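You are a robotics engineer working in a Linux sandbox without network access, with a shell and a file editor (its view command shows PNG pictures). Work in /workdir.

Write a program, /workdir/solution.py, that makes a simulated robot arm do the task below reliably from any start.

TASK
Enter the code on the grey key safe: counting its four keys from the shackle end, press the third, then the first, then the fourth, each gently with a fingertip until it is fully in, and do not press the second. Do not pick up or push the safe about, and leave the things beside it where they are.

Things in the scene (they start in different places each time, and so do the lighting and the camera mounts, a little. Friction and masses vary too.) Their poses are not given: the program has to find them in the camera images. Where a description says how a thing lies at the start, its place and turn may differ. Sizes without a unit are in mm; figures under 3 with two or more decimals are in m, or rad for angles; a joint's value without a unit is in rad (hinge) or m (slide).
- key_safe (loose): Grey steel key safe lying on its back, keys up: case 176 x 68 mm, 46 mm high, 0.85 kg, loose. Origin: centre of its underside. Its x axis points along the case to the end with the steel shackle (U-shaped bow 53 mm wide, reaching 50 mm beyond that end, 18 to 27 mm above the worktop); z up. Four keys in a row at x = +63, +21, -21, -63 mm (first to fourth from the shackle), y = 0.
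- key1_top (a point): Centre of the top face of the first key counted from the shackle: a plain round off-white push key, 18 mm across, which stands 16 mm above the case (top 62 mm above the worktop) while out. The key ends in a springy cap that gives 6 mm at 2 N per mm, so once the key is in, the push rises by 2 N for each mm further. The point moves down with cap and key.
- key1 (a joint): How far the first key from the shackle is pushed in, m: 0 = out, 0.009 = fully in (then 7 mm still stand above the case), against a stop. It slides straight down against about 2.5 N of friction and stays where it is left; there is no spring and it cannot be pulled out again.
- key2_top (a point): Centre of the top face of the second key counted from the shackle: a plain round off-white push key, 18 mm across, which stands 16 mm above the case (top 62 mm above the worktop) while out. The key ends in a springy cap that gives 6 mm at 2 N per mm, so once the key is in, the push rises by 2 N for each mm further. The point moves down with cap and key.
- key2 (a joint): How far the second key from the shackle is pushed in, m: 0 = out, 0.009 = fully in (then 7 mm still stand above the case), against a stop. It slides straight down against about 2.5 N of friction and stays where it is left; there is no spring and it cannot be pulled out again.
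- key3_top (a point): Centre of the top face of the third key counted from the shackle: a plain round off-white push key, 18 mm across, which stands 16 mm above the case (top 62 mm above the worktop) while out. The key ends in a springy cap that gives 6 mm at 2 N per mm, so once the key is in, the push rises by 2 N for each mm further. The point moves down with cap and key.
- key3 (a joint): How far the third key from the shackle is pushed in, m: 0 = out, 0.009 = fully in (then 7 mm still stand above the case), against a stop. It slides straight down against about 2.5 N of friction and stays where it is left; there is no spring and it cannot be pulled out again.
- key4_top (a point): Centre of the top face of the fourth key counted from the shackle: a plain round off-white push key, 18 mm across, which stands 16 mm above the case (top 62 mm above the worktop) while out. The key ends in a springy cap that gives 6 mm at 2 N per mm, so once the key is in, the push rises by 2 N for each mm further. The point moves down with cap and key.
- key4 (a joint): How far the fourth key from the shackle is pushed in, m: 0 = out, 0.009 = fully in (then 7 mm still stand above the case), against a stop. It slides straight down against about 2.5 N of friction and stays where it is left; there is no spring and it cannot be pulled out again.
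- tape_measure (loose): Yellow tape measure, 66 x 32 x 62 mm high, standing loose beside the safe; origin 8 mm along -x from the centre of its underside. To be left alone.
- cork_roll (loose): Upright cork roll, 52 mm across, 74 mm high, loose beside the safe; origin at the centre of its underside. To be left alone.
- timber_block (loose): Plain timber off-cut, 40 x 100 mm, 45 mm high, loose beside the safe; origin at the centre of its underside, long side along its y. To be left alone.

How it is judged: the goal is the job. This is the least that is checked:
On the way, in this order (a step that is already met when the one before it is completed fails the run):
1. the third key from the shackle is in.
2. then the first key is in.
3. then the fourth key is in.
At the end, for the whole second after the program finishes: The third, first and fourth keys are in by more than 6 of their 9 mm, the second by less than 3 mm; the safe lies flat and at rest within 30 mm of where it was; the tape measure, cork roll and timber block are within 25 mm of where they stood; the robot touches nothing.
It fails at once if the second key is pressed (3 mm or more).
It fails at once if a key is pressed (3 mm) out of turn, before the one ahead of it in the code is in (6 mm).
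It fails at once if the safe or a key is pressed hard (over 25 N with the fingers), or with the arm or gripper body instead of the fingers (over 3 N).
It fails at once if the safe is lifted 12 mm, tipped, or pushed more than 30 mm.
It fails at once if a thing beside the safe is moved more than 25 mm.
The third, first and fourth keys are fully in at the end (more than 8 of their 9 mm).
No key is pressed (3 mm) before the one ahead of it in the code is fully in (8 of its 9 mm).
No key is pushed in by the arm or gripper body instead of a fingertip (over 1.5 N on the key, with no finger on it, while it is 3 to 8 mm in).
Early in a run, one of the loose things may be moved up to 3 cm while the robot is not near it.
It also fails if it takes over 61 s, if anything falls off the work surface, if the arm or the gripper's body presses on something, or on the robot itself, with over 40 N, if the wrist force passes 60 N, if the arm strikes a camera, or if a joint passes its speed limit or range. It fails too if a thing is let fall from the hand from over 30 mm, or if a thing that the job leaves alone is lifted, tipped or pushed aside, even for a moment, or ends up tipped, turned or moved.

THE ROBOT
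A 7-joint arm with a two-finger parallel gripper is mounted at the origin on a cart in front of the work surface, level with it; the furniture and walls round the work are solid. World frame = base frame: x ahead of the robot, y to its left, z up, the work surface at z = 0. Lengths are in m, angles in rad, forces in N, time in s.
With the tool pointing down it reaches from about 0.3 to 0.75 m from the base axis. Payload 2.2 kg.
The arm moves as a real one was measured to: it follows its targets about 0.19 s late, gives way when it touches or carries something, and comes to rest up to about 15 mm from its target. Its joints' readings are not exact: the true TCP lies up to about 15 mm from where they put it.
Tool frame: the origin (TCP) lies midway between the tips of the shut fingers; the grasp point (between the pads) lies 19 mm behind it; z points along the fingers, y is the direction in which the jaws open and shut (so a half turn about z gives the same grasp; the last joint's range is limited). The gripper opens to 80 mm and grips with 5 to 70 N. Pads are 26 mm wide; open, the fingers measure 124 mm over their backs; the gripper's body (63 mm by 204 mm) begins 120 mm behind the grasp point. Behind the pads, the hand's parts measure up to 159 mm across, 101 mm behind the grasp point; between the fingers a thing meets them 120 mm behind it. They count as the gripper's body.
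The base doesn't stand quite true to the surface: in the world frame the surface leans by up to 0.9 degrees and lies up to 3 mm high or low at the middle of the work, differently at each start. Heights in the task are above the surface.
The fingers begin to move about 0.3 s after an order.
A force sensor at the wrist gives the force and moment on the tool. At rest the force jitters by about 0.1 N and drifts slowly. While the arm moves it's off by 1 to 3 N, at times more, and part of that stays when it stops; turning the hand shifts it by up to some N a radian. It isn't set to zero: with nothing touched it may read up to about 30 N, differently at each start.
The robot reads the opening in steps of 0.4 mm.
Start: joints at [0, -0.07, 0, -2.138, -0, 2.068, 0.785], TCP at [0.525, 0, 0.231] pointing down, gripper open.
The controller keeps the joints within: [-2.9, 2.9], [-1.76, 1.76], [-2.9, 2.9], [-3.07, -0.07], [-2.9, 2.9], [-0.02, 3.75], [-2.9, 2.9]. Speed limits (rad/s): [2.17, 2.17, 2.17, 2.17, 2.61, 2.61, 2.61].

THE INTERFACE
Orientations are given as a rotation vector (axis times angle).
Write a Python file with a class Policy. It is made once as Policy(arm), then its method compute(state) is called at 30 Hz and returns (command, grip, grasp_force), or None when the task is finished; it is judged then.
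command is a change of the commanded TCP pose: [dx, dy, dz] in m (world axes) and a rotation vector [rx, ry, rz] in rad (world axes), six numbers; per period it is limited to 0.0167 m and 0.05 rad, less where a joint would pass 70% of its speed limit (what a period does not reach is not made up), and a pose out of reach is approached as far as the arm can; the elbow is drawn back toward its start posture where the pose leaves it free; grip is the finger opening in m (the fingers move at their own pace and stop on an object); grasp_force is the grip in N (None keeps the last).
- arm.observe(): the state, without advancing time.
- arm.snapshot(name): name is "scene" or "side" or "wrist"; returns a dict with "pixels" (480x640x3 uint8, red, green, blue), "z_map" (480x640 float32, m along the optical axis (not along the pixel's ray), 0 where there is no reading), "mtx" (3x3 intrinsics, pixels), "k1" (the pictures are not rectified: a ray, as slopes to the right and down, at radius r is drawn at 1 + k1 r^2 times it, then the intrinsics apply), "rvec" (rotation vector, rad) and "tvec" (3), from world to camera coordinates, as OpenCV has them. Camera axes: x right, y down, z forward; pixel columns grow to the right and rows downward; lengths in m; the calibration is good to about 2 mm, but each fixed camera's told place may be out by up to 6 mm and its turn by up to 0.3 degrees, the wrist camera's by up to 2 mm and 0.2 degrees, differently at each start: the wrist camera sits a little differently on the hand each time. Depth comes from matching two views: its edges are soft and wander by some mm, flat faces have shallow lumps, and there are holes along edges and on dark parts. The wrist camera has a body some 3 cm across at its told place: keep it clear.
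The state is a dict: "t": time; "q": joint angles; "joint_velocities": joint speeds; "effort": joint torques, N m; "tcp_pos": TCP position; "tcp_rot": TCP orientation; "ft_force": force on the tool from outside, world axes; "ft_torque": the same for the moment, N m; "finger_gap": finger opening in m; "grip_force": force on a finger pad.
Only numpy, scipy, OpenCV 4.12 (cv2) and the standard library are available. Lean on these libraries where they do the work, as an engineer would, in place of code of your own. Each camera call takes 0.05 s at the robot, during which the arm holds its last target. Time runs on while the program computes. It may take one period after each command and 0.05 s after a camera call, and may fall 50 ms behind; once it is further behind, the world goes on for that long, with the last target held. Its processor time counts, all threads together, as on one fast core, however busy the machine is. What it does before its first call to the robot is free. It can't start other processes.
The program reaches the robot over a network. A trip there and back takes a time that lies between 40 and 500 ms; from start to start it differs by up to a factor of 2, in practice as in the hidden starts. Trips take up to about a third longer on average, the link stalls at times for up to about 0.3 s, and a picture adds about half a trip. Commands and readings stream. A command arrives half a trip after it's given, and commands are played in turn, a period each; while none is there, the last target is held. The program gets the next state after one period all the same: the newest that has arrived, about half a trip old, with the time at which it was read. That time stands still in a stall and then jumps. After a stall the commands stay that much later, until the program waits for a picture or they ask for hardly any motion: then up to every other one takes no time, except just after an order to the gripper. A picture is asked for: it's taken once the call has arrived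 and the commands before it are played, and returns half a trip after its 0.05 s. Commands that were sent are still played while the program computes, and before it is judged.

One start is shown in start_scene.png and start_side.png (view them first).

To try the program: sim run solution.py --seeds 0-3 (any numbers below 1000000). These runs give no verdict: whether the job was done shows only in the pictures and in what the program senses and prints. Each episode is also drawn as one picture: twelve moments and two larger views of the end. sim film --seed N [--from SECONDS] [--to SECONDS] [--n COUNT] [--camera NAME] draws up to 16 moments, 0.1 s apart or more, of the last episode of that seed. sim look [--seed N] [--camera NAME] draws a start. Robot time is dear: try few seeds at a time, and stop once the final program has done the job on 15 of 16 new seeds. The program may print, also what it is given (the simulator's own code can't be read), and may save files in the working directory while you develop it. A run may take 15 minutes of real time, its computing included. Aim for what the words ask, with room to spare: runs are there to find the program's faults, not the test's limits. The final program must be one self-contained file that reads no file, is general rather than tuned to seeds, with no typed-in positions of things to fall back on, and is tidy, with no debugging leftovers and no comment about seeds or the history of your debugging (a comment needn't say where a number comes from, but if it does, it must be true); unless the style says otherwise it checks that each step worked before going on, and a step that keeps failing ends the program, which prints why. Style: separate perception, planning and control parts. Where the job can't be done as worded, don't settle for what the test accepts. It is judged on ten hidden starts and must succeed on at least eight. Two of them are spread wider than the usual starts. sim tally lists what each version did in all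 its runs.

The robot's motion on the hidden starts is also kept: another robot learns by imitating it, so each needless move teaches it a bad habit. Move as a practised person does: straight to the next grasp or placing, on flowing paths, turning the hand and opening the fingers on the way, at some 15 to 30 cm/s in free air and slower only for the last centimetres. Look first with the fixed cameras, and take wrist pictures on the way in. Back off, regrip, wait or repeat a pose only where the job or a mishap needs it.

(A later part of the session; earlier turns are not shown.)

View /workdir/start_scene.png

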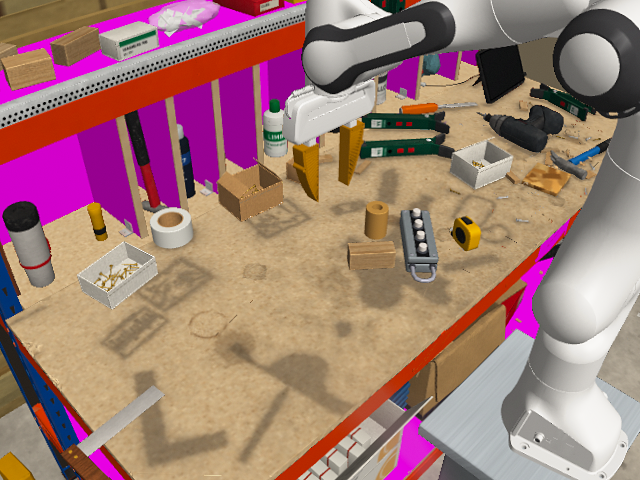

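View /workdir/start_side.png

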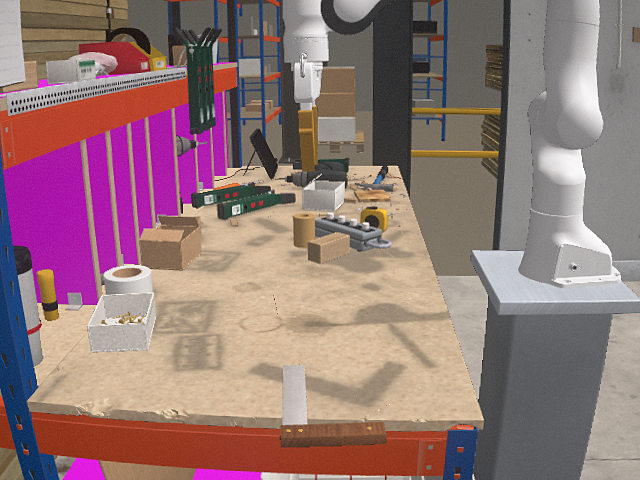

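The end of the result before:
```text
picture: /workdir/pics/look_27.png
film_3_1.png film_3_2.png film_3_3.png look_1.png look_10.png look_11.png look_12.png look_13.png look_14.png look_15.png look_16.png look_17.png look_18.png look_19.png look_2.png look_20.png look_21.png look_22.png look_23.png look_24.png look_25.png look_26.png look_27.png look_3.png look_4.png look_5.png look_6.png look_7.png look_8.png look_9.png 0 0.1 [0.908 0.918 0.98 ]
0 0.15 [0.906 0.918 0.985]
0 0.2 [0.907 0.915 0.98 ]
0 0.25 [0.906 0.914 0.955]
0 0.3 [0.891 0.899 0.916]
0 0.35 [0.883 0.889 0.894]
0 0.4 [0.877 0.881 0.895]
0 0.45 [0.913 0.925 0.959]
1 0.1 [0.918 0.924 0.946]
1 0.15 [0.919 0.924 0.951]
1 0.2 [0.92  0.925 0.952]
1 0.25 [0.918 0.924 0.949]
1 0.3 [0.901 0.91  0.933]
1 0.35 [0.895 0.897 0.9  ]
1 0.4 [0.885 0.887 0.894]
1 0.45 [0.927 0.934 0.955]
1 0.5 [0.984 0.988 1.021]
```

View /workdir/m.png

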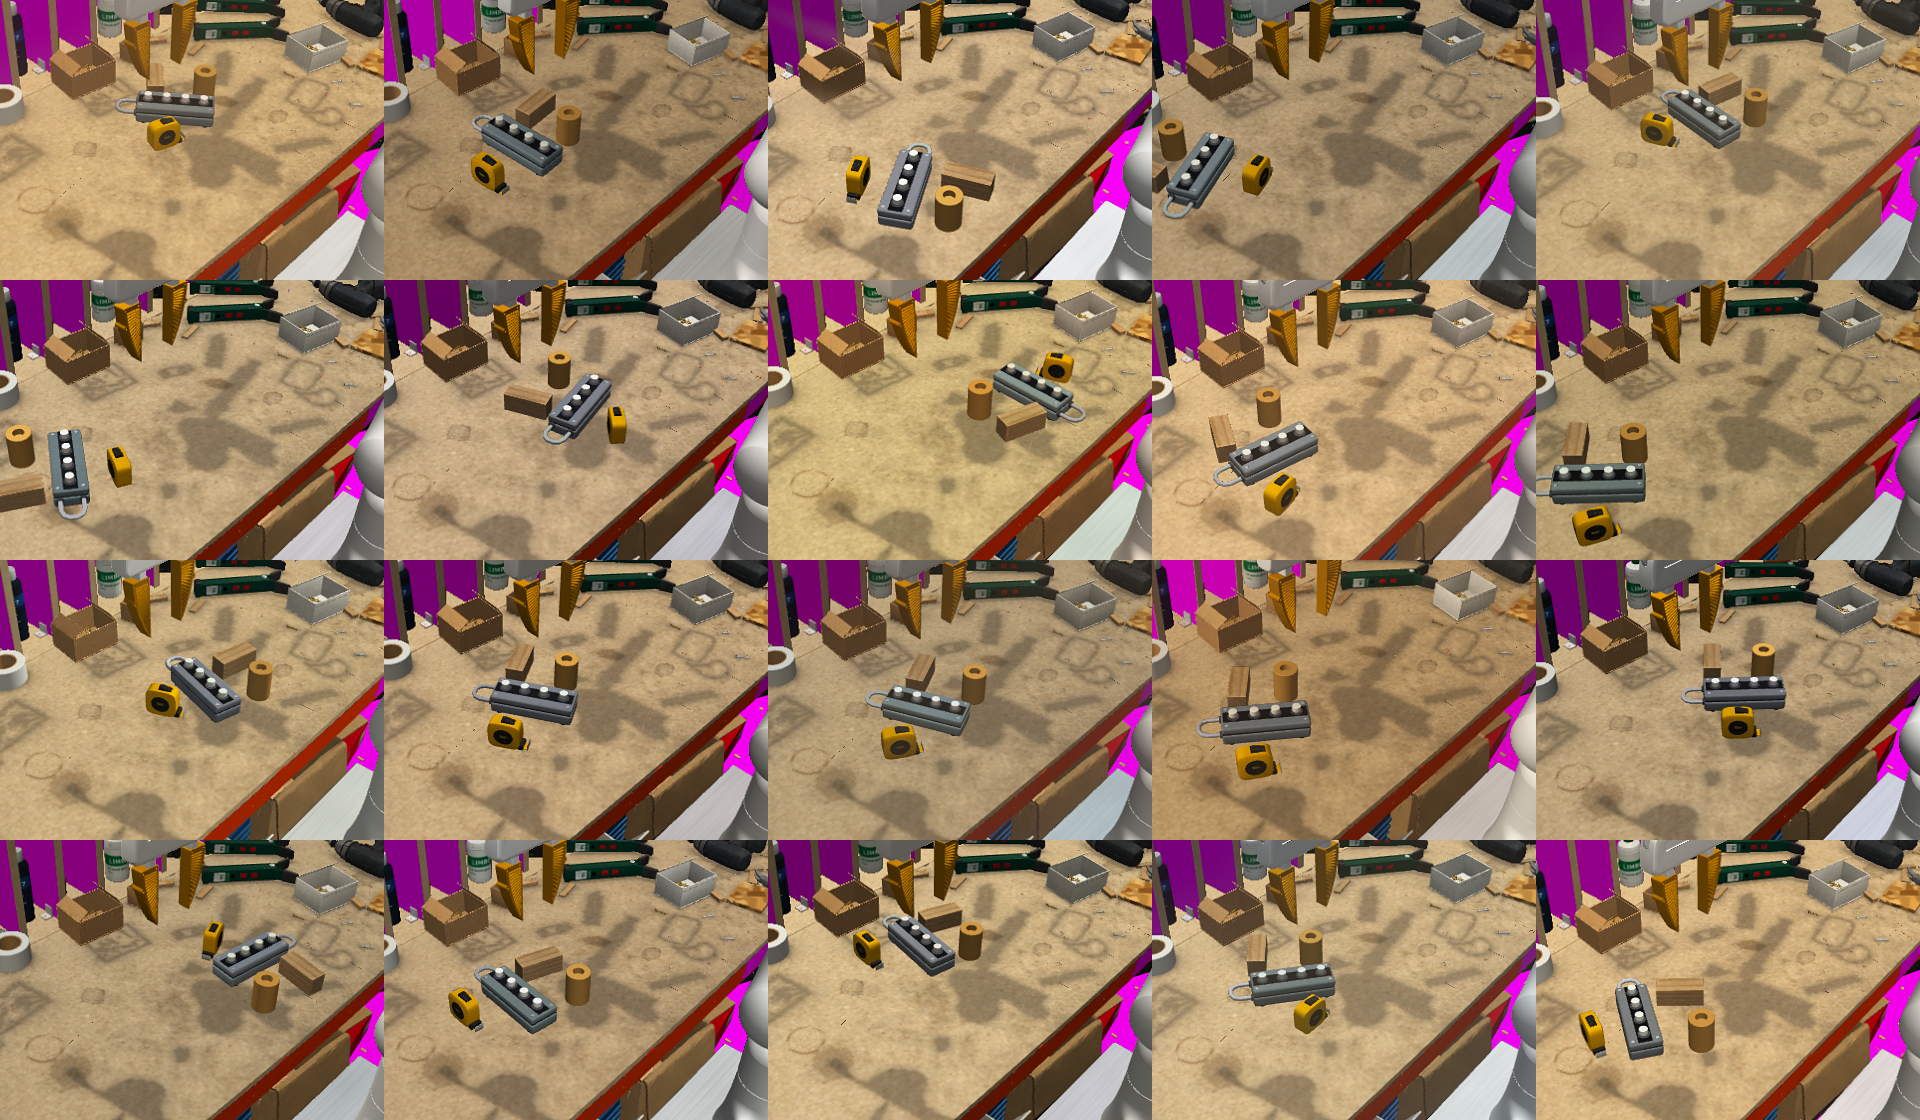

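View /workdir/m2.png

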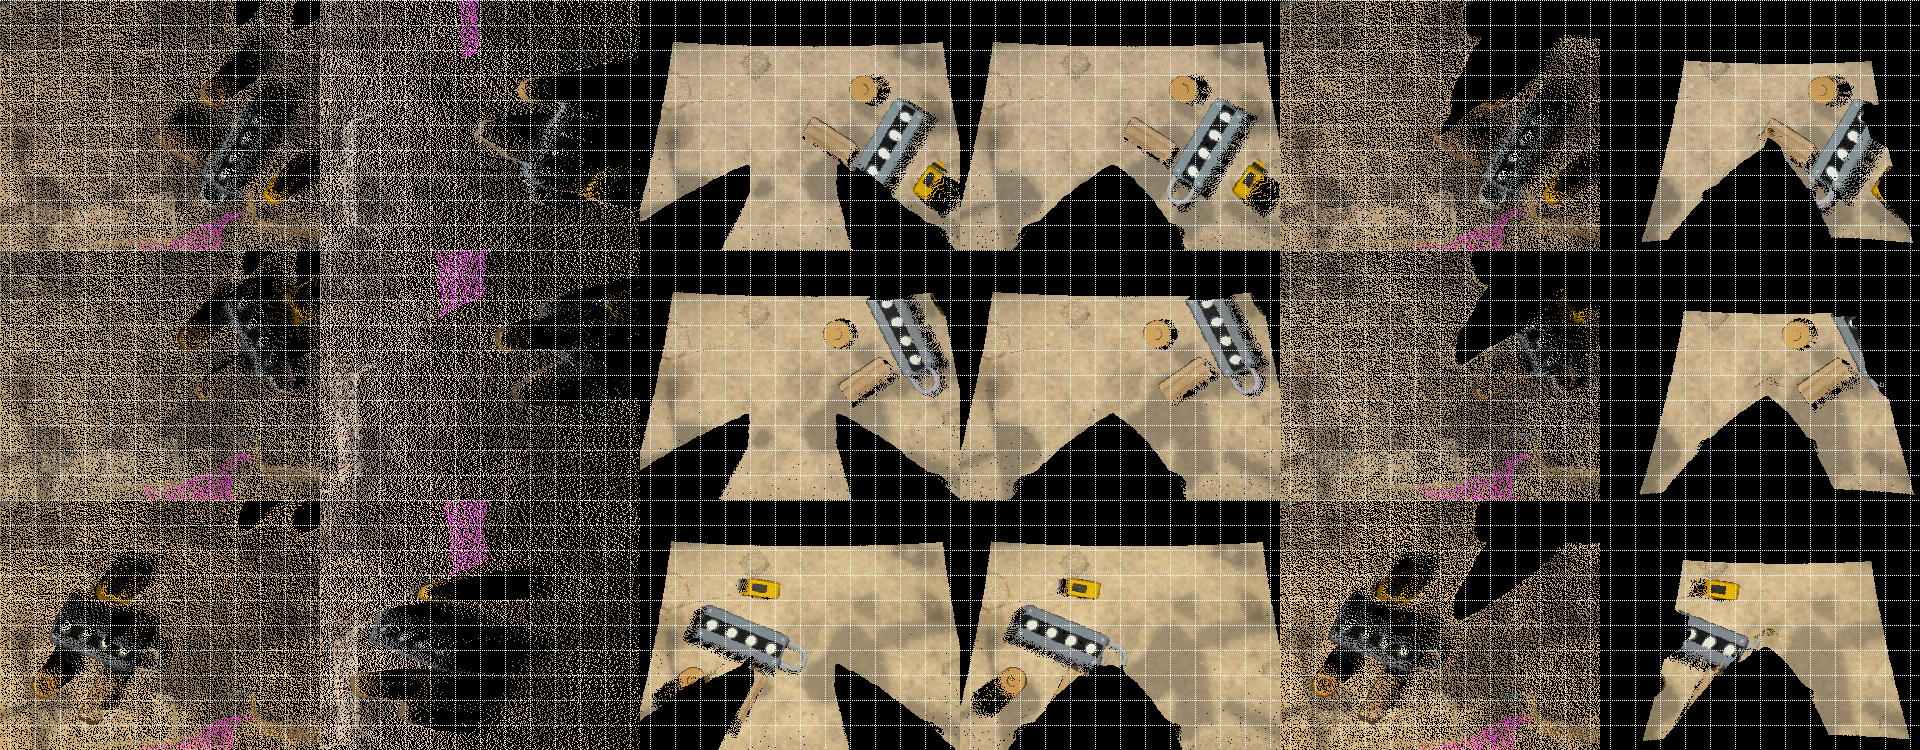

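```bash
cd /workdir; cat > solution.py <<'E'
"""Enter the code 3-1-4 on the key safe with the tips of the shut fingers.

Perception finds the safe with the fixed cameras and its keys with the wrist
camera, planning joins the keys with smooth paths, and control follows these
and presses each key until its stop is felt.
"""
from collections import deque
from dataclasses import dataclass

import cv2
import numpy as np
from scipy.spatial.transform import Rotation

DT = 1 / 30
UP = np.array([0.0, 0.0, 1.0])

# The safe, in its own frame (m, N). Keys are indexed from the shackle end.
CODE = (2, 0, 3)
KEY_X = np.array([0.063, 0.021, -0.021, -0.063])
KEY_RADIUS = 0.009
KEY_TOP = 0.062
KEY_TRAVEL = 0.009
CAP_STIFFNESS = 2000.0
CASE_HALF = np.array([0.088, 0.034])
CASE_TOP = 0.046
SHACKLE_HEIGHT = 0.0225
SHACKLE_RADIUS = 0.022
SHACKLE_BEND_X = 0.1115


class Failure(Exception):
    """A step that cannot be completed."""


# ---------------------------------------------------------------- perception

SEARCH_LOW, SEARCH_HIGH = np.array([0.20, -0.45]), np.array([0.88, 0.45])
CELL = 0.004
KEY_CELL = 0.0005


def turn(yaw):
    c, s = np.cos(yaw), np.sin(yaw)
    return np.array([[c, -s], [s, c]])


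def grid(low, high, cell):
    """World xy of the cells of a top-down map, indexed [x, y]."""
    axes = [np.arange(a, b + cell / 2, cell) for a, b in zip(low, high)]
    return np.stack(np.meshgrid(*axes, indexing="ij"), axis=-1)


@dataclass
class Safe:
    centre: np.ndarray      # world xy
    yaw: float              # direction of the shackle
    plane: np.ndarray       # worktop: z = plane . (x, y, 1)

    def to_world(self, xy):
        return np.asarray(xy) @ turn(self.yaw).T + self.centre

    def key_top(self, key):
        """Centre of the top of a key that is out."""
        xy = self.to_world([KEY_X[key], 0.0])
        return np.r_[xy, self.plane @ np.r_[xy, 1.0] + KEY_TOP]

    def flipped(self):
        return Safe(self.centre, self.yaw + np.pi, self.plane)


class View:
    """One colour and depth picture, with the worktop fitted in it."""

    def __init__(self, shot):
        self.pixels = shot["pixels"]
        self.depth = np.asarray(shot["z_map"], np.float32)
        self.mtx = np.asarray(shot["mtx"], float)
        self.k1 = float(shot["k1"])
        self.rot = Rotation.from_rotvec(np.ravel(shot["rvec"])).as_matrix()
        self.origin = -self.rot.T @ np.ravel(shot["tvec"])
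        self.plane, self.worktop_tint = self._fit_worktop()

    def _fit_worktop(self):
        v, u = np.mgrid[4:480:8, 4:640:8].reshape(2, -1)
        rays = cv2.undistortPoints(np.c_[u, v].astype(float)[:, None], self.mtx,
                                   np.array([self.k1, 0, 0, 0]))[:, 0]
        depth = self.depth[v, u]
        points = (np.c_[rays, np.ones(len(u))] * depth[:, None]) @ self.rot + self.origin
        xy = points[:, :2]
        usable = (depth > 0) & np.all((xy > SEARCH_LOW) & (xy < SEARCH_HIGH), axis=1)
        design = np.c_[xy, np.ones(len(u))]
        plane = np.zeros(3)
        for band in (0.028, 0.012, 0.006, 0.004):
            on = usable & (np.abs(points[:, 2] - design @ plane) < band)
            if on.sum() < 100:
                raise Failure("the worktop is not in view")
            plane = np.linalg.lstsq(design[on], points[on, 2], rcond=None)[0]
        return plane, np.median(self._tint(self.pixels[v[on], u[on]]))

    @staticmethod
    def _tint(rgb):
        return (rgb[..., 2] + 8.0) / (rgb[..., 0] + 8.0)

    def is_grey(self, rgb):
        """Grey, black and white are all bluer than the wooden worktop."""
        return self._tint(rgb) > 1.22 * self.worktop_tint

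    def height(self, points):
        return points[..., 2] - points[..., :2] @ self.plane[:2] - self.plane[2]

    def sample(self, xy, height):
        """Look towards a map of places at a height above the worktop.

        Returns the colour seen along each line of sight, the point at which
        the line really ends (NaN if unknown), and whether it is in the picture.
        """
        z = xy @ self.plane[:2] + self.plane[2] + height
        sight = np.dstack([xy, z]) - self.origin
        cam = sight @ self.rot.T
        slope = cam[..., :2] / cam[..., 2:]
        r2 = np.sum(slope ** 2, axis=-1, keepdims=True)
        uv = slope * (1 + self.k1 * r2) * np.diag(self.mtx)[:2] + self.mtx[:2, 2]
        inside = np.all((uv >= 0) & (uv <= (639, 479)), axis=-1) & (r2[..., 0] < 1)
        uv = uv.astype(np.float32)
        rgb = cv2.remap(self.pixels, uv, None, cv2.INTER_LINEAR)
        depth = cv2.remap(self.depth, uv, None, cv2.INTER_NEAREST)
        scale = np.where(inside & (depth > 0), depth / cam[..., 2], np.nan)
        return rgb, self.origin + sight * scale[..., None], inside


def case_template(yaw):
    """Positive on the top of the case, negative in a margin round it."""
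    local = grid((-0.112, -0.112), (0.112, 0.112), CELL) @ turn(yaw)
    outside = np.max(np.abs(local) - CASE_HALF, axis=-1)
    case = np.clip(0.5 - outside / CELL, 0, 1)
    margin = np.clip(0.5 - (outside - 0.014) / CELL, 0, 1) - case
    return ((case - margin) / (case.sum() + margin.sum())).astype(np.float32)


TEMPLATES = [(yaw, case_template(yaw)) for yaw in np.radians(np.arange(0, 180, 5))]


def find_case(view, near=None):
    """Match the case's outline, anywhere or near an earlier estimate.

    Returns the safe (either way round) and the match, 1 being perfect.
    """
    if near is None:
        cells, templates = grid(SEARCH_LOW, SEARCH_HIGH, CELL), TEMPLATES
    else:
        cells = grid(near.centre - 0.172, near.centre + 0.172, CELL)
        templates = [t for t in TEMPLATES if abs(np.sin(t[0] - near.yaw)) < 0.5]
    rgb, points, _ = view.sample(cells, CASE_TOP)
    height, grey = view.height(points), view.is_grey(rgb)
    case = grey & (height > CASE_TOP - 0.008) & (height < KEY_TOP + 0.008)
    other = (height < CASE_TOP - 0.012) | (~grey & (height < CASE_TOP + 0.008))
    evidence = case.astype(np.float32) - other
    best = (-np.inf, None, None)
    for yaw, template in templates:
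        scores = cv2.matchTemplate(evidence, template, cv2.TM_CCORR)
        _, score, _, (j, i) = cv2.minMaxLoc(scores)
        if score > best[0]:
            half = len(template) // 2
            best = (score, cells[i + half, j + half], yaw)
    score, centre, yaw = best
    if near is not None and np.cos(yaw - near.yaw) < 0:
        yaw += np.pi
    return Safe(centre, yaw, view.plane), score


def shackle_vote(view, safe):
    """From -2 to 2: positive if the shackle is at the end that `safe` says."""
    angle = np.radians(np.linspace(-80, 80, 17))[:, None]
    radius = SHACKLE_RADIUS + np.linspace(-0.008, 0.010, 10)
    bow = np.dstack([SHACKLE_BEND_X + radius * np.cos(angle), radius * np.sin(angle)])
    vote = 0.0
    for end in (1, -1):
        rgb, points, inside = view.sample(safe.to_world(end * bow), SHACKLE_HEIGHT)
        height, grey = view.height(points), view.is_grey(rgb)
        clear = inside & ~(height > CASE_TOP - 0.012)
        steel = np.any(clear & grey, axis=1)
        bare = np.all(clear & ~grey, axis=1)
        vote += end * (steel.mean() - bare.mean())
    return vote


def find_key_top(view, xy, height):
    """Centre of the white key top near xy in a wrist view, or None."""
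    reach = 2.9 * KEY_RADIUS
    cells = grid(xy - reach, xy + reach, KEY_CELL)
    rgb, points, inside = view.sample(cells, height)
    hidden = ~inside | (view.height(points) > KEY_TOP + 0.015)
    white = np.where(hidden, 0, rgb.min(axis=-1)).astype(np.float32)
    white = (white / max(np.percentile(white, 98), 1.0)) ** 2

    # The key's side shows towards the camera, so the far rim fixes the top.
    offset = grid((-0.012, -0.012), (0.012, 0.012), KEY_CELL)
    radius = np.linalg.norm(offset, axis=-1)
    disc = radius <= KEY_RADIUS
    rim = ~disc & (radius <= 0.012)
    rim = rim * np.where(offset @ (xy - view.origin[:2]) > 0, 1.0, 0.3)
    template = (disc / disc.sum() - rim / rim.sum()).astype(np.float32)
    _, score, _, (j, i) = cv2.minMaxLoc(cv2.matchTemplate(white, template, cv2.TM_CCORR))

    window = np.s_[i:i + len(disc), j:j + len(disc)]
    heights = view.height(points[window][radius <= 0.5 * KEY_RADIUS])
    heights = heights[np.isfinite(heights)]
    if score < 0.5 or hidden[window][disc].mean() > 0.05 or len(heights) < 50:
        return None
    top = np.median(heights)
    if not CASE_TOP + 0.002 < top < KEY_TOP + 0.006:
        return None
    centre = cells[window][len(disc) // 2, len(disc) // 2]
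    centre = np.r_[centre, view.plane @ np.r_[centre, 1.0] + height]
    eye = view.height(view.origin)
    return view.origin + (centre - view.origin) * (eye - top) / (eye - height)


def find_keys(view, near):
    """Refine the safe's pose from the key tops in a wrist view.

    Returns the safe and how far each visible key is in. The latter is empty
    if no row of keys is recognised; the pose is then a coarse one.
    """
    safe, match = find_case(view, near)
    if match < 0.25:
        return near, {}
    tops = {key: find_key_top(view, safe.key_top(key)[:2], KEY_TOP - KEY_TRAVEL / 3)
            for key in range(len(KEY_X))}
    tops = {key: top for key, top in tops.items() if top is not None}
    if len(tops) < 2:
        return safe, {}
    along = KEY_X[list(tops)]
    seen = np.array(list(tops.values()))[:, :2]
    axis = np.polyfit(along, seen, 1)[0]
    axis /= np.linalg.norm(axis)
    centres = seen - np.outer(along, axis)
    if np.ptp(centres, axis=0).max() > 0.004:
        return safe, {}
    safe = Safe(centres.mean(axis=0), np.arctan2(axis[1], axis[0]), view.plane)
    return safe, {key: KEY_TOP - view.height(top) for key, top in tops.items()}


# ------------------------------------------------------------------ planning

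FREE_SPEED = 0.26
ACCELERATION = 0.7
TOUCH_SPEED = 0.03
TOUCH_GAP = 0.004           # the slow part starts this far above a key
LOOK_OFFSET = np.array([-0.012, 0.0, 0.062])    # keeps a key clear of the fingers in the picture


def bezier(*controls):
    u = np.linspace(0, 1, 80)[:, None]
    a, b, c, d = controls
    return (1 - u) ** 3 * a + 3 * u * (1 - u) ** 2 * b + 3 * u ** 2 * (1 - u) * c + u ** 3 * d


def timed(path, end_speed=0.0):
    """Sample a path once a period, within the speed and acceleration limits."""
    arc = np.r_[0, np.cumsum(np.linalg.norm(np.diff(path, axis=0), axis=1))]
    s, ds = np.linspace(0, max(arc[-1], 1e-4), 120, retstep=True)

    def at(distance):
        return np.column_stack([np.interp(distance, arc, column) for column in path.T])

    bend = np.linalg.norm(np.gradient(np.gradient(at(s), ds, axis=0), ds, axis=0), axis=1)
    limit = np.minimum(FREE_SPEED ** 2, 1.5 * ACCELERATION / np.maximum(bend, 1e-6))
    limit[0], limit[-1] = 0.0, end_speed ** 2
    speed = np.sqrt(np.min(limit + 2 * ACCELERATION * np.abs(s[:, None] - s), axis=1))
    time = np.r_[0, np.cumsum(2 * ds / (speed[1:] + speed[:-1]))]
    ticks = np.linspace(0, time[-1], int(np.ceil(time[-1] / DT)) + 1)[1:]
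    return at(np.interp(ticks, time, s))


def path_to_look(start, key_top):
    """To the place above a key from which the wrist camera sees it."""
    goal = key_top + LOOK_OFFSET
    rise = goal[2] - start[2]
    if rise > 0:
        return timed(bezier(start, start + 0.8 * rise * UP, goal - 0.2 * rise * UP, goal))
    return timed(bezier(start, start + (goal - start) / 3, goal - 0.3 * rise * UP, goal))


def path_down(start, key_top):
    """From above onto a key, arriving vertically."""
    goal = key_top + TOUCH_GAP * UP
    drop = start[2] - goal[2]
    curve = bezier(start, start + (goal - start) / 4, goal + 0.7 * drop * UP, goal)
    return timed(curve, TOUCH_SPEED)


def path_across(start, key_top):
    """Straight up off a pressed key, and in an arch over the others onto the next."""
    goal = key_top + TOUCH_GAP * UP
    clear = np.r_[start[:2], goal[2]]
    arch = bezier(clear, clear + 0.04 * UP, goal + 0.045 * UP, goal)
    return timed(np.vstack([start, arch]), TOUCH_SPEED)


# ------------------------------------------------------------------- control

# Modified Denavit-Hartenberg parameters (a, d, alpha) of the arm.
LINKS = ((0, 0.333, 0), (0, 0, -np.pi / 2), (0, 0.316, np.pi / 2), (0.0825, 0, np.pi / 2),
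         (-0.0825, 0.384, -np.pi / 2), (0, 0, np.pi / 2), (0.088, 0, np.pi / 2))
JOINT_SLACK = np.array([0.005, 0.007, 0.005, 0.008, 0.015, 0.021, 0.009])   # rad
GRIP_FORCE = 15.0

CREEP_SPEED = 0.012
CREEP_DEPTH = 0.013         # commanded depth at which a press slows to a creep
MAX_DEPTH = 0.032
STOP_FORCE = 5.5
MAX_FORCE = 12.0


def jacobian(q, tcp):
    frame, columns = np.eye(4), []
    for (a, d, alpha), angle in zip(LINKS, q):
        c, s, ca, sa = np.cos(angle), np.sin(angle), np.cos(alpha), np.sin(alpha)
        frame = frame @ np.array([[c, -s, 0, a], [s * ca, c * ca, -sa, -d * sa],
                                  [s * sa, c * sa, ca, d * ca], [0, 0, 0, 1]])
        columns.append(np.r_[np.cross(frame[:3, 2], tcp - frame[:3, 3]), frame[:3, 2]])
    return np.array(columns).T


class Servo:
    """Turns tip positions into commands, holding the hand's orientation.

    Friction leaves each joint trailing its target by a small angle, so the
    target leads by that angle in the direction in which the joint is moving.
    """

    def __init__(self, state):
        self.goal = np.array(state["tcp_pos"], float)
        self.slack = np.zeros(7)
        self.lead = np.zeros(6)
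        self.recent = deque(maxlen=60)
        self.update(state)

    def update(self, state):
        self.fresh = not self.recent or state["t"] > self.state["t"]
        self.state = state
        if self.fresh:
            self.recent.append(state)

    def step(self, goal):
        move = np.r_[goal - self.goal, np.zeros(3)]
        jac = jacobian(self.state["q"], self.state["tcp_pos"])
        self.slack = np.clip(self.slack + 2.0 * np.linalg.pinv(jac) @ move, -JOINT_SLACK, JOINT_SLACK)
        change = 0.5 * (jac @ self.slack - self.lead)
        self.lead += change
        self.goal = goal
        return move + change

    def follow(self, path):
        for goal in path:
            yield self.step(goal)

    def hold(self, seconds):
        yield from self.follow([self.goal] * round(seconds / DT))

    def press(self, key_top):
        """Push down on a key; return whether it was felt to reach its stop."""
        free = [s["ft_force"][2] for s in list(self.recent)[-12:]]
        zero = np.median(free)
        trace = []
        while key_top[2] - self.goal[2] < MAX_DEPTH:
            force = np.mean([s["ft_force"][2] for s in list(self.recent)[-2:]]) - zero
            depth = key_top[2] - self.state["tcp_pos"][2]
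            trace.append((depth, force))
            travel = depth - force / CAP_STIFFNESS
            if force > MAX_FORCE:
                return False
            if force > STOP_FORCE and travel > KEY_TRAVEL - 0.003:
                return travel < KEY_TRAVEL + 0.003
            speed = TOUCH_SPEED if key_top[2] - self.goal[2] < CREEP_DEPTH else CREEP_SPEED
            yield self.step(self.goal - speed * DT * UP)
        return False


# ------------------------------------------------------------------ the task

ATTEMPTS = 3


class Policy:
    def __init__(self, arm):
        self.arm = arm
        self.servo = None
        self.safe = None
        self.steps = self.enter_code()

    def compute(self, state):
        if self.servo is None:
            self.servo = Servo(state)
        self.servo.update(state)
        try:
            return next(self.steps), 0.0, GRIP_FORCE
        except StopIteration:
            return None
        except Failure as failure:
            print(f"Stopped: {failure}")
            return None

    def enter_code(self):
        servo = self.servo
        self.locate()
        yield from self.inspect(CODE[0])
        approach = path_down
        for key in CODE:
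            top = self.safe.key_top(key)
            yield from servo.follow(approach(servo.goal, top))
            ok = yield from servo.press(top)
            print(key, ok, top)
            approach = path_across
        print((yield from self.inspect(CODE[-1])))

    def locate(self):
        view = View(self.arm.snapshot("scene"))
        safe, match = find_case(view)
        vote = shackle_vote(view, safe)
        self.safe = safe if vote > 0 else safe.flipped()
        print(match, vote, self.safe)

    def inspect(self, key):
        yield from self.servo.follow(path_to_look(self.servo.goal, self.safe.key_top(key)))
        view = View(self.arm.snapshot("wrist"))
        self.safe, depths = find_keys(view, self.safe)
        print(self.safe, depths, shackle_vote(view, self.safe))
        return depths
E
cat > t.py <<'E'
import pickle,time,numpy as np
from solution import *
np.set_printoptions(precision=4,suppress=True,linewidth=190)
for k in range(3):
  log,sn=pickle.load(open(f'd/probe{k}.pkl','rb'));s0=None
  for n,p,a,b in sn:
    t=time.process_time();v=View(p)
    if n!='wrist':
        s,m=find_case(v);vo=shackle_vote(v,s); s=s if vo>0 else s.flipped(); s0=s0 or s;d=''
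    else:
        m=find_case(v,s0)[1];t=time.process_time();s,d=find_keys(v,s0);vo=shackle_vote(v,s);d={k:round(float(x)*1e3,1) for k,x in d.items()}
    print(k,n,s.key_top(2),round(np.degrees(s.yaw)%360,1),v.plane,round(m,2),round(vo,2),d,round(time.process_time()-t,3))
a=np.array([.5,0,.045]);print(len(path_across(a,np.array([.5,.084,.062]))),len(path_down(a+.08*UP,np.array([.51,0,.062]))),len(path_to_look(a+.185*UP,np.array([.5,.15,.062]))))
E
python3 t.py
```

```text
0 scene [ 0.4942 -0.1605  0.0518] 150.0 [ 0.0059  0.0139 -0.0109] 0.82 0.53  0.038
0 side [ 0.4698 -0.1195  0.0519] 330.0 [ 0.006   0.0133 -0.0114] 0.58 -0.71  0.017
0 wrist [ 0.5107 -0.1875  0.0644] 148.9 [ 0.0202 -0.003  -0.0085] 0.78 1.0 {0: 0.4, 1: 0.4, 2: 0.6, 3: 0.4} 0.016
0 wrist [ 0.5107 -0.1876  0.0644] 148.8 [ 0.02   -0.003  -0.0083] 0.88 2.0 {0: 0.2, 1: 0.5, 2: 0.7, 3: 0.5} 0.017
0 wrist [ 0.5142 -0.1765  0.0646] 150.0 [ 0.0211  0.0013 -0.008 ] 0.35 1.0 {} 0.016
0 scene [ 0.4982 -0.1645  0.0514] 150.0 [ 0.0059  0.015  -0.0111] 0.83 1.24  0.017
0 side [ 0.4738 -0.1195  0.0522] 330.0 [ 0.0053  0.0129 -0.0108] 0.57 -0.06  0.017
0 wrist [ 0.5092 -0.1844  0.0641] 149.2 [ 0.0193 -0.0016 -0.008 ] 0.8 1.06 {0: 0.4, 1: 0.5, 2: 0.2} 0.016
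0 wrist [ 0.5093 -0.1855  0.0638] 148.9 [ 0.0194 -0.0026 -0.0086] 0.82 0.76 {0: 0.1, 1: 0.4, 2: 0.3, 3: 0.3} 0.017
0 wrist [ 0.5095 -0.1849  0.0636] 149.4 [ 0.0196 -0.0025 -0.0088] 0.73 0.53 {0: 0.1, 1: 0.3, 2: 0.2} 0.017
0 wrist [ 0.5094 -0.1855  0.0637] 149.2 [ 0.0192 -0.0027 -0.0085] 0.79 0.71 {0: 0.5, 1: 0.7, 2: 0.3, 3: 0.3} 0.018
1 scene [ 0.627  -0.1771  0.062 ] 205.0 [ 0.019   0.0011 -0.0117] 0.74 -2.0  0.018
1 side [ 0.5622 -0.1931  0.067 ] 275.0 [ 0.0165 -0.0025 -0.0047] 0.43 -1.29  0.017
1 wrist [ 0.6357 -0.1913  0.0672] 206.6 [ 0.0319 -0.0061 -0.0162] 0.76 1.0 {0: 0.3, 1: 0.2, 2: 0.5} 0.016
1 wrist [ 0.6357 -0.1913  0.0673] 206.5 [ 0.0319 -0.0062 -0.0162] 0.76 1.0 {0: 0.1, 1: 0.1, 2: 0.5} 0.016
1 wrist [ 0.627  -0.1771  0.062 ] 205.0 [ 0.0324 -0.0013 -0.0155] 0.11 0.0 {} 0.008
1 scene [ 0.623  -0.1811  0.0614] 205.0 [ 0.0162  0.0008 -0.0105] 0.45 -0.88  0.017
1 side [ 0.5662 -0.1931  0.0664] 275.0 [ 0.0171 -0.0007 -0.0054] 0.37 -1.35  0.017
1 wrist [ 0.627  -0.1771  0.062 ] 205.0 [ 0.0305 -0.0043 -0.0152] 0.22 -0.18 {} 0.008
1 wrist [ 0.635  -0.1851  0.0668] 205.0 [ 0.0312 -0.0054 -0.016 ] 0.4 0.59 {} 0.015
1 wrist [ 0.6022 -0.1995  0.0657] 210.0 [ 0.0316 -0.0054 -0.0164] 0.29 0.0 {} 0.015
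1 wrist [ 0.635  -0.1851  0.0667] 205.0 [ 0.0311 -0.0057 -0.0161] 0.44 0.59 {} 0.016
2 scene [0.5032 0.1537 0.0624] 250.0 [-0.0088  0.0015  0.0046] 0.79 -2.0  0.016
2 side [0.5072 0.1697 0.0635] 250.0 [-0.0113 -0.0007  0.0073] 0.68 -1.59  0.016
2 wrist [0.5151 0.1356 0.0624] 248.2 [ 0.0042 -0.0116 -0.0002] 0.87 2.0 {0: 0.0, 1: 0.2, 2: 0.6, 3: 0.1} 0.017
2 wrist [0.5151 0.1356 0.0624] 248.2 [ 0.004  -0.0116 -0.0001] 0.85 1.71 {0: 0.1, 1: 0.2, 2: 0.4, 3: 0.3} 0.016
2 wrist [0.5147 0.1396 0.064 ] 248.4 [ 0.0048 -0.007   0.0005] 0.88 1.29 {0: 0.2, 1: 0.1, 2: 0.4, 3: 0.3} 0.016
2 scene [0.4992 0.1537 0.0624] 250.0 [-0.0095  0.0014  0.0049] 0.81 -2.0  0.016
2 side [0.5032 0.1697 0.0637] 250.0 [-0.014  -0.0012  0.0089] 0.7 -1.41  0.016
2 wrist [0.5122 0.1383 0.0629] 248.8 [ 0.0031 -0.01    0.0007] 0.62 1.0 {0: 0.1, 1: 0.2} 0.016
2 wrist [0.5127 0.1371 0.0623] 248.2 [ 0.0033 -0.011   0.0001] 0.62 0.12 {0: 0.7, 1: 0.2, 2: 0.0} 0.015
2 wrist [0.5127 0.1375 0.0623] 248.1 [ 0.0037 -0.0106 -0.0002] 0.54 0.0 {0: 0.4, 1: 0.3} 0.015
2 wrist [0.5125 0.1372 0.0622] 248.5 [ 0.0036 -0.0111 -0.0002] 0.6 0.0 {0: -0.1, 1: 0.2, 2: 0.2} 0.016
28 17 33
```

```bash
cd /workdir; cat > t2.py <<'E'
import pickle,time,numpy as np
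from solution import *
rows=[]
for k in range(3):
  log,sn=pickle.load(open(f'd/probe{k}.pkl','rb'));v=View(sn[0][1]);s,m=find_case(v)
  g=s.to_world(grid((-.16,-.06),(.16,.06),.0007));row=[]
  for h in (CASE_TOP,SHACKLE_HEIGHT):
    rgb,P,_=v.sample(g,h);H=np.nan_to_num(v.height(P),nan=-1)
    ims=[rgb[...,::-1].copy(),cv2.applyColorMap(np.clip(H/.07*255,0,255).astype('u1'),cv2.COLORMAP_TURBO),np.dstack([v.is_grey(rgb)*255]*3).astype('u1')]
    for im in ims:
      cv2.rectangle(im,(37,103),(134,354),(0,0,255),1)
      for y in (69,388): cv2.circle(im,(86,y),31,(0,255,0),1)
    row+=ims
  rows.append(np.hstack(row))
cv2.imwrite('m.png',np.vstack(rows))
E
python3 t2.py
```

View /workdir/m.png

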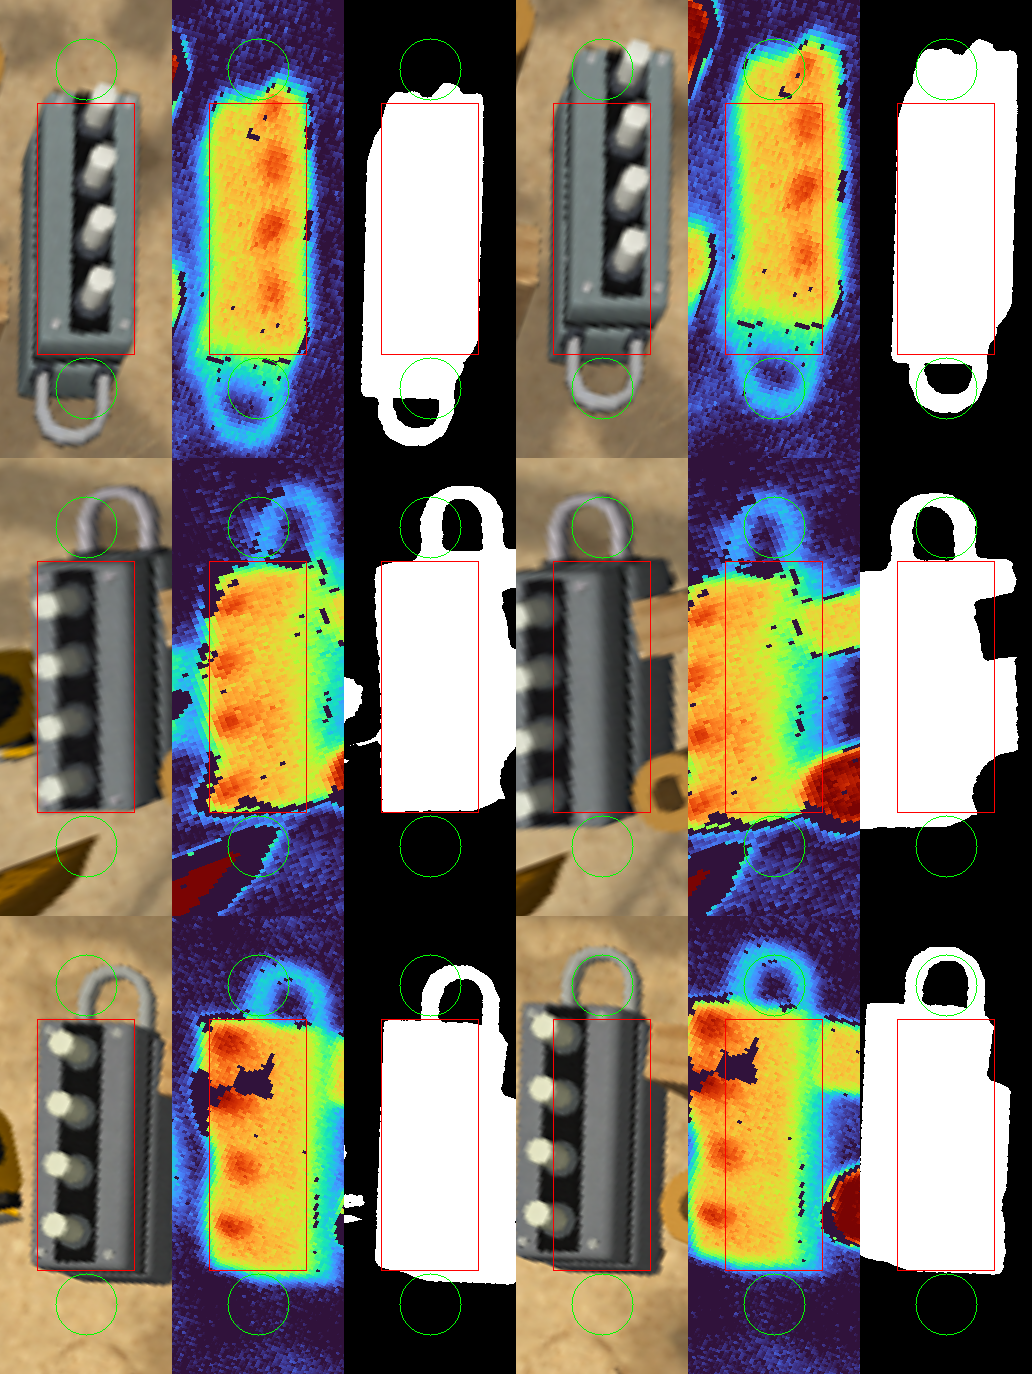

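```bash
cd /workdir; python3 - <<'E'
s=open('solution.py').read()
s=s.replace('''    vote = 0.0
    for end in (1, -1):
        rgb, points, inside = view.sample(safe.to_world(end * bow), SHACKLE_HEIGHT)
        height, grey = view.height(points), view.is_grey(rgb)
        clear = inside & ~(height > CASE_TOP - 0.012)
''','''    eye = (view.origin[:2] - safe.centre) @ turn(safe.yaw)
    share = (CASE_TOP - SHACKLE_HEIGHT) / (view.height(view.origin) - SHACKLE_HEIGHT)
    vote = 0.0
    for end in (1, -1):
        rgb, points, inside = view.sample(safe.to_world(end * bow), SHACKLE_HEIGHT)
        grey = view.is_grey(rgb)
        at_case_top = end * bow + share * (eye - end * bow)
        behind_case = np.all(np.abs(at_case_top) < CASE_HALF + 0.018, axis=-1)
        clear = inside & ~behind_case & ~(view.height(points) > CASE_TOP - 0.012)
''')
s=s.replace("near.centre - 0.172, near.centre + 0.172","near.centre - 0.184, near.centre + 0.184")
s=s.replace('''# ------------------------------------------------------------------ planning
''','''class Tracker:
    """Keeps the best estimate of the safe's pose from the pictures so far."""

    def __init__(self, arm):
        self.arm = arm
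        self.safe = None
        self.support = 0.0      # summed votes for the shackle's end

    @property
    def shackle_known(self):
        return self.support > 0.4

    def survey(self):
        """Find the safe on the worktop, then place it in the arm's own frame."""
        for camera in ("scene", "wrist", "side"):
            view = View(self.arm.snapshot(camera))
            safe, match = find_case(view)
            if match > 0.55:
                self._accept(view, safe)
                self.look()
                return
        raise Failure("no camera shows the safe")

    def look(self):
        """Take a wrist picture; return how far each key seen in it is in."""
        view = View(self.arm.snapshot("wrist"))
        safe, depths = find_keys(view, self.safe)
        if safe is not None and self._accept(view, safe):
            depths = {len(KEY_X) - 1 - key: depth for key, depth in depths.items()}
        return depths

    def _accept(self, view, safe):
        """Adopt a pose; return whether it had to be turned end for end."""
        support = self.support + shackle_vote(view, safe)
        self.safe = safe.flipped() if support < 0 else safe
        self.support = abs(support)
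        return support < 0


# ------------------------------------------------------------------ planning
''')
s=s.replace('''    if no row of keys is recognised; the pose is then a coarse one.
''','''    if no row of keys is recognised; the pose is then coarse, or None.
''').replace('''    if match < 0.25:
        return near, {}''','''    if match < 0.35:
        return None, {}''')
s=s[:s.index("ATTEMPTS = 3")]+'''ATTEMPTS = 3
SEEN_IN = 0.0075            # a key that a picture shows this far in is at its stop
SEEN_OUT = 0.003


class Policy:
    def __init__(self, arm):
        self.tracker = Tracker(arm)
        self.servo = Servo(arm.observe())
        self.steps = self.run()

    def compute(self, state):
        self.servo.update(state)
        command = next(self.steps, None)
        return None if command is None else (command, 0.0, GRIP_FORCE)

    def run(self):
        try:
            self.tracker.survey()
            yield from self.inspect(CODE[0])
            yield from self.servo.wait_until_shut()
            for key in CODE:
                yield from self.enter(key)
            yield from self.confirm()
        except Failure as failure:
            print(f"Stopped: {failure}.")

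    def key_top(self, key):
        return self.tracker.safe.key_top(key)

    def inspect(self, key):
        """Look at the keys from above this one; return how far those seen are in."""
        extra = 0.0
        for _ in range(ATTEMPTS + 1):
            expected = self.key_top(key)
            yield from self.servo.follow(path_to_look(self.servo.goal, expected + extra * UP))
            depths = self.tracker.look()
            if key in depths and self.tracker.shackle_known:
                return depths
            if np.linalg.norm(self.key_top(key) - expected) < 0.01:
                extra += 0.05
        raise Failure(f"key {key + 1} cannot be made out in the wrist pictures")

    def enter(self, key):
        """Press a key fully in. If its stop is not felt, look and press again."""
        for _ in range(ATTEMPTS):
            top = self.key_top(key)
            yield from self.servo.follow(path_to_key(self.servo.goal, top))
            if (yield from self.servo.press(top)):
                print(f"Key {key + 1}: stop felt.")
                return
            depths = yield from self.inspect(key)
            print(f"Key {key + 1}: stop not felt, seen {1000 * depths[key]:.1f} mm in.")
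            if depths[key] > SEEN_IN:
                return
        raise Failure(f"key {key + 1} does not go fully in")

    def confirm(self):
        """Lift clear of the last key and check the keys that are in view."""
        depths = yield from self.inspect(CODE[-1])
        print("Seen in, mm:", {key + 1: round(1000 * float(d), 1) for key, d in sorted(depths.items())})
        for key, depth in depths.items():
            if depth < SEEN_IN if key in CODE else depth > SEEN_OUT:
                raise Failure(f"key {key + 1} is not as the code needs it")
        print("The code is entered.")
'''
a=s.index("def path_down");b=s.index("# ------------------------------------------------------------------- control")
s=s[:a]+'''def path_to_key(start, key_top):
    """Onto a key, arriving vertically; from another key, in an arch over the row."""
    goal = key_top + TOUCH_GAP * UP
    drop = start[2] - goal[2]
    if drop > 0:
        path = bezier(start, start + (goal - start) / 4, goal + 0.7 * drop * UP, goal)
    else:
        clear = start - drop * UP
        path = np.vstack([start, bezier(clear, clear + 0.035 * UP, goal + 0.045 * UP, goal)])
    return timed(path, TOUCH_SPEED)


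'''+s[b:]
s=s.replace('''    def hold(self, seconds):
        yield from self.follow([self.goal] * round(seconds / DT))
''','''    def wait_until_shut(self):
        for _ in range(round(3.0 / DT)):
            if self.state["finger_gap"] < 0.03:     # shut well before the tips reach a key
                return
            yield self.step(self.goal)
        raise Failure("the fingers do not shut")
''')
open('solution.py','w').write(s)
E
cat > mkdev.sh <<'E'
cat solution.py > dev.py; cat >> dev.py <<'F'

import pickle, os
_P = Policy
class _Arm:
    def __init__(s, arm): s.arm=arm; s.snaps=[]; s.n=0
    def observe(s): return s.arm.observe()
    def snapshot(s, n):
        p=s.arm.snapshot(n); s.snaps.append((n,p,s.n,s.arm.observe())); return p
class Policy(_P):
    def __init__(s, arm):
        s.a=_Arm(arm); s.log=[]; super().__init__(s.a)
    def compute(s, st):
        r=super().compute(st); s.a.n+=1
        sf=s.tracker.safe
        s.log.append((st,None if r is None else r[0],s.servo.goal.copy(),None if sf is None else np.array([sf.key_top(k) for k in range(4)])))
        if r is None:
            k=len(os.listdir('d')); print('log',k); pickle.dump((s.log,s.a.snaps),open(f'd/run{k}.pkl','wb'))
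        return r
F
E
sed -i '$d' t.py; sed -i 's/s,d=find_keys(v,s0);/s,d=find_keys(v,s0);s=s or s0;/' t.py; python3 t.py | grep -v wrist; sh mkdev.sh; sim run dev.py --seeds 10-12
```

```text
0 scene [ 0.4942 -0.1605  0.0518] 150.0 [ 0.0059  0.0139 -0.0109] 0.82 1.0  0.04
0 side [ 0.4698 -0.1195  0.0519] 330.0 [ 0.006   0.0133 -0.0114] 0.58 -0.59  0.017
0 scene [ 0.4982 -0.1645  0.0514] 150.0 [ 0.0059  0.015  -0.0111] 0.83 1.0  0.017
0 side [ 0.4738 -0.1195  0.0522] 330.0 [ 0.0053  0.0129 -0.0108] 0.57 -0.06  0.017
1 scene [ 0.627  -0.1771  0.062 ] 205.0 [ 0.019   0.0011 -0.0117] 0.74 -1.76  0.018
1 side [ 0.5622 -0.1931  0.067 ] 275.0 [ 0.0165 -0.0025 -0.0047] 0.43 -1.0  0.017
1 scene [ 0.623  -0.1811  0.0614] 205.0 [ 0.0162  0.0008 -0.0105] 0.45 -0.88  0.017
1 side [ 0.5662 -0.1931  0.0664] 275.0 [ 0.0171 -0.0007 -0.0054] 0.37 -0.94  0.016
2 scene [0.5032 0.1537 0.0624] 250.0 [-0.0088  0.0015  0.0046] 0.79 -1.88  0.017
2 side [0.5072 0.1697 0.0635] 250.0 [-0.0113 -0.0007  0.0073] 0.68 -1.0  0.015
2 scene [0.4992 0.1537 0.0624] 250.0 [-0.0095  0.0014  0.0049] 0.81 -1.88  0.016
2 side [0.5032 0.1697 0.0637] 250.0 [-0.014  -0.0012  0.0089] 0.7 -1.0  0.015
seed 10: ran (11.0 s)
  peaks (forces smoothed over 0.04 s; joint_speed as a share of its limit): {'wrist_N': 9.41, 'joint_speed': 0.27}
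  printed:
    Key 3: stop felt.
    Key 1: stop felt.
    Key 4: stop felt.
    Seen in, mm: {1: 8.7, 2: -0.2, 3: 8.9, 4: 8.9}
    The code is entered.
    log 3
seed 11: ran (11.37 s)
  peaks (forces smoothed over 0.04 s; joint_speed as a share of its limit): {'wrist_N': 9.8, 'joint_speed': 0.44}
  printed:
    Key 3: stop felt.
    Key 1: stop felt.
    Key 4: stop felt.
    Seen in, mm: {2: -0.1, 3: 9.0, 4: 9.0}
    The code is entered.
    log 4
seed 12: ran (12.14 s)
  peaks (forces smoothed over 0.04 s; joint_speed as a share of its limit): {'wrist_N': 9.42, 'joint_speed': 0.26}
  printed:
    Key 3: stop felt.
    Key 1: stop felt.
    Key 4: stop felt.
    Seen in, mm: {1: 9.1, 2: 0.1, 3: 9.2, 4: 9.2}
    The code is entered.
    log 5
seed 10 drawn, picture: /workdir/pics/film_6_10.png
seed 11 drawn, picture: /workdir/pics/film_6_11.png
seed 12 drawn, picture: /workdir/pics/film_6_12.png
3 run
```

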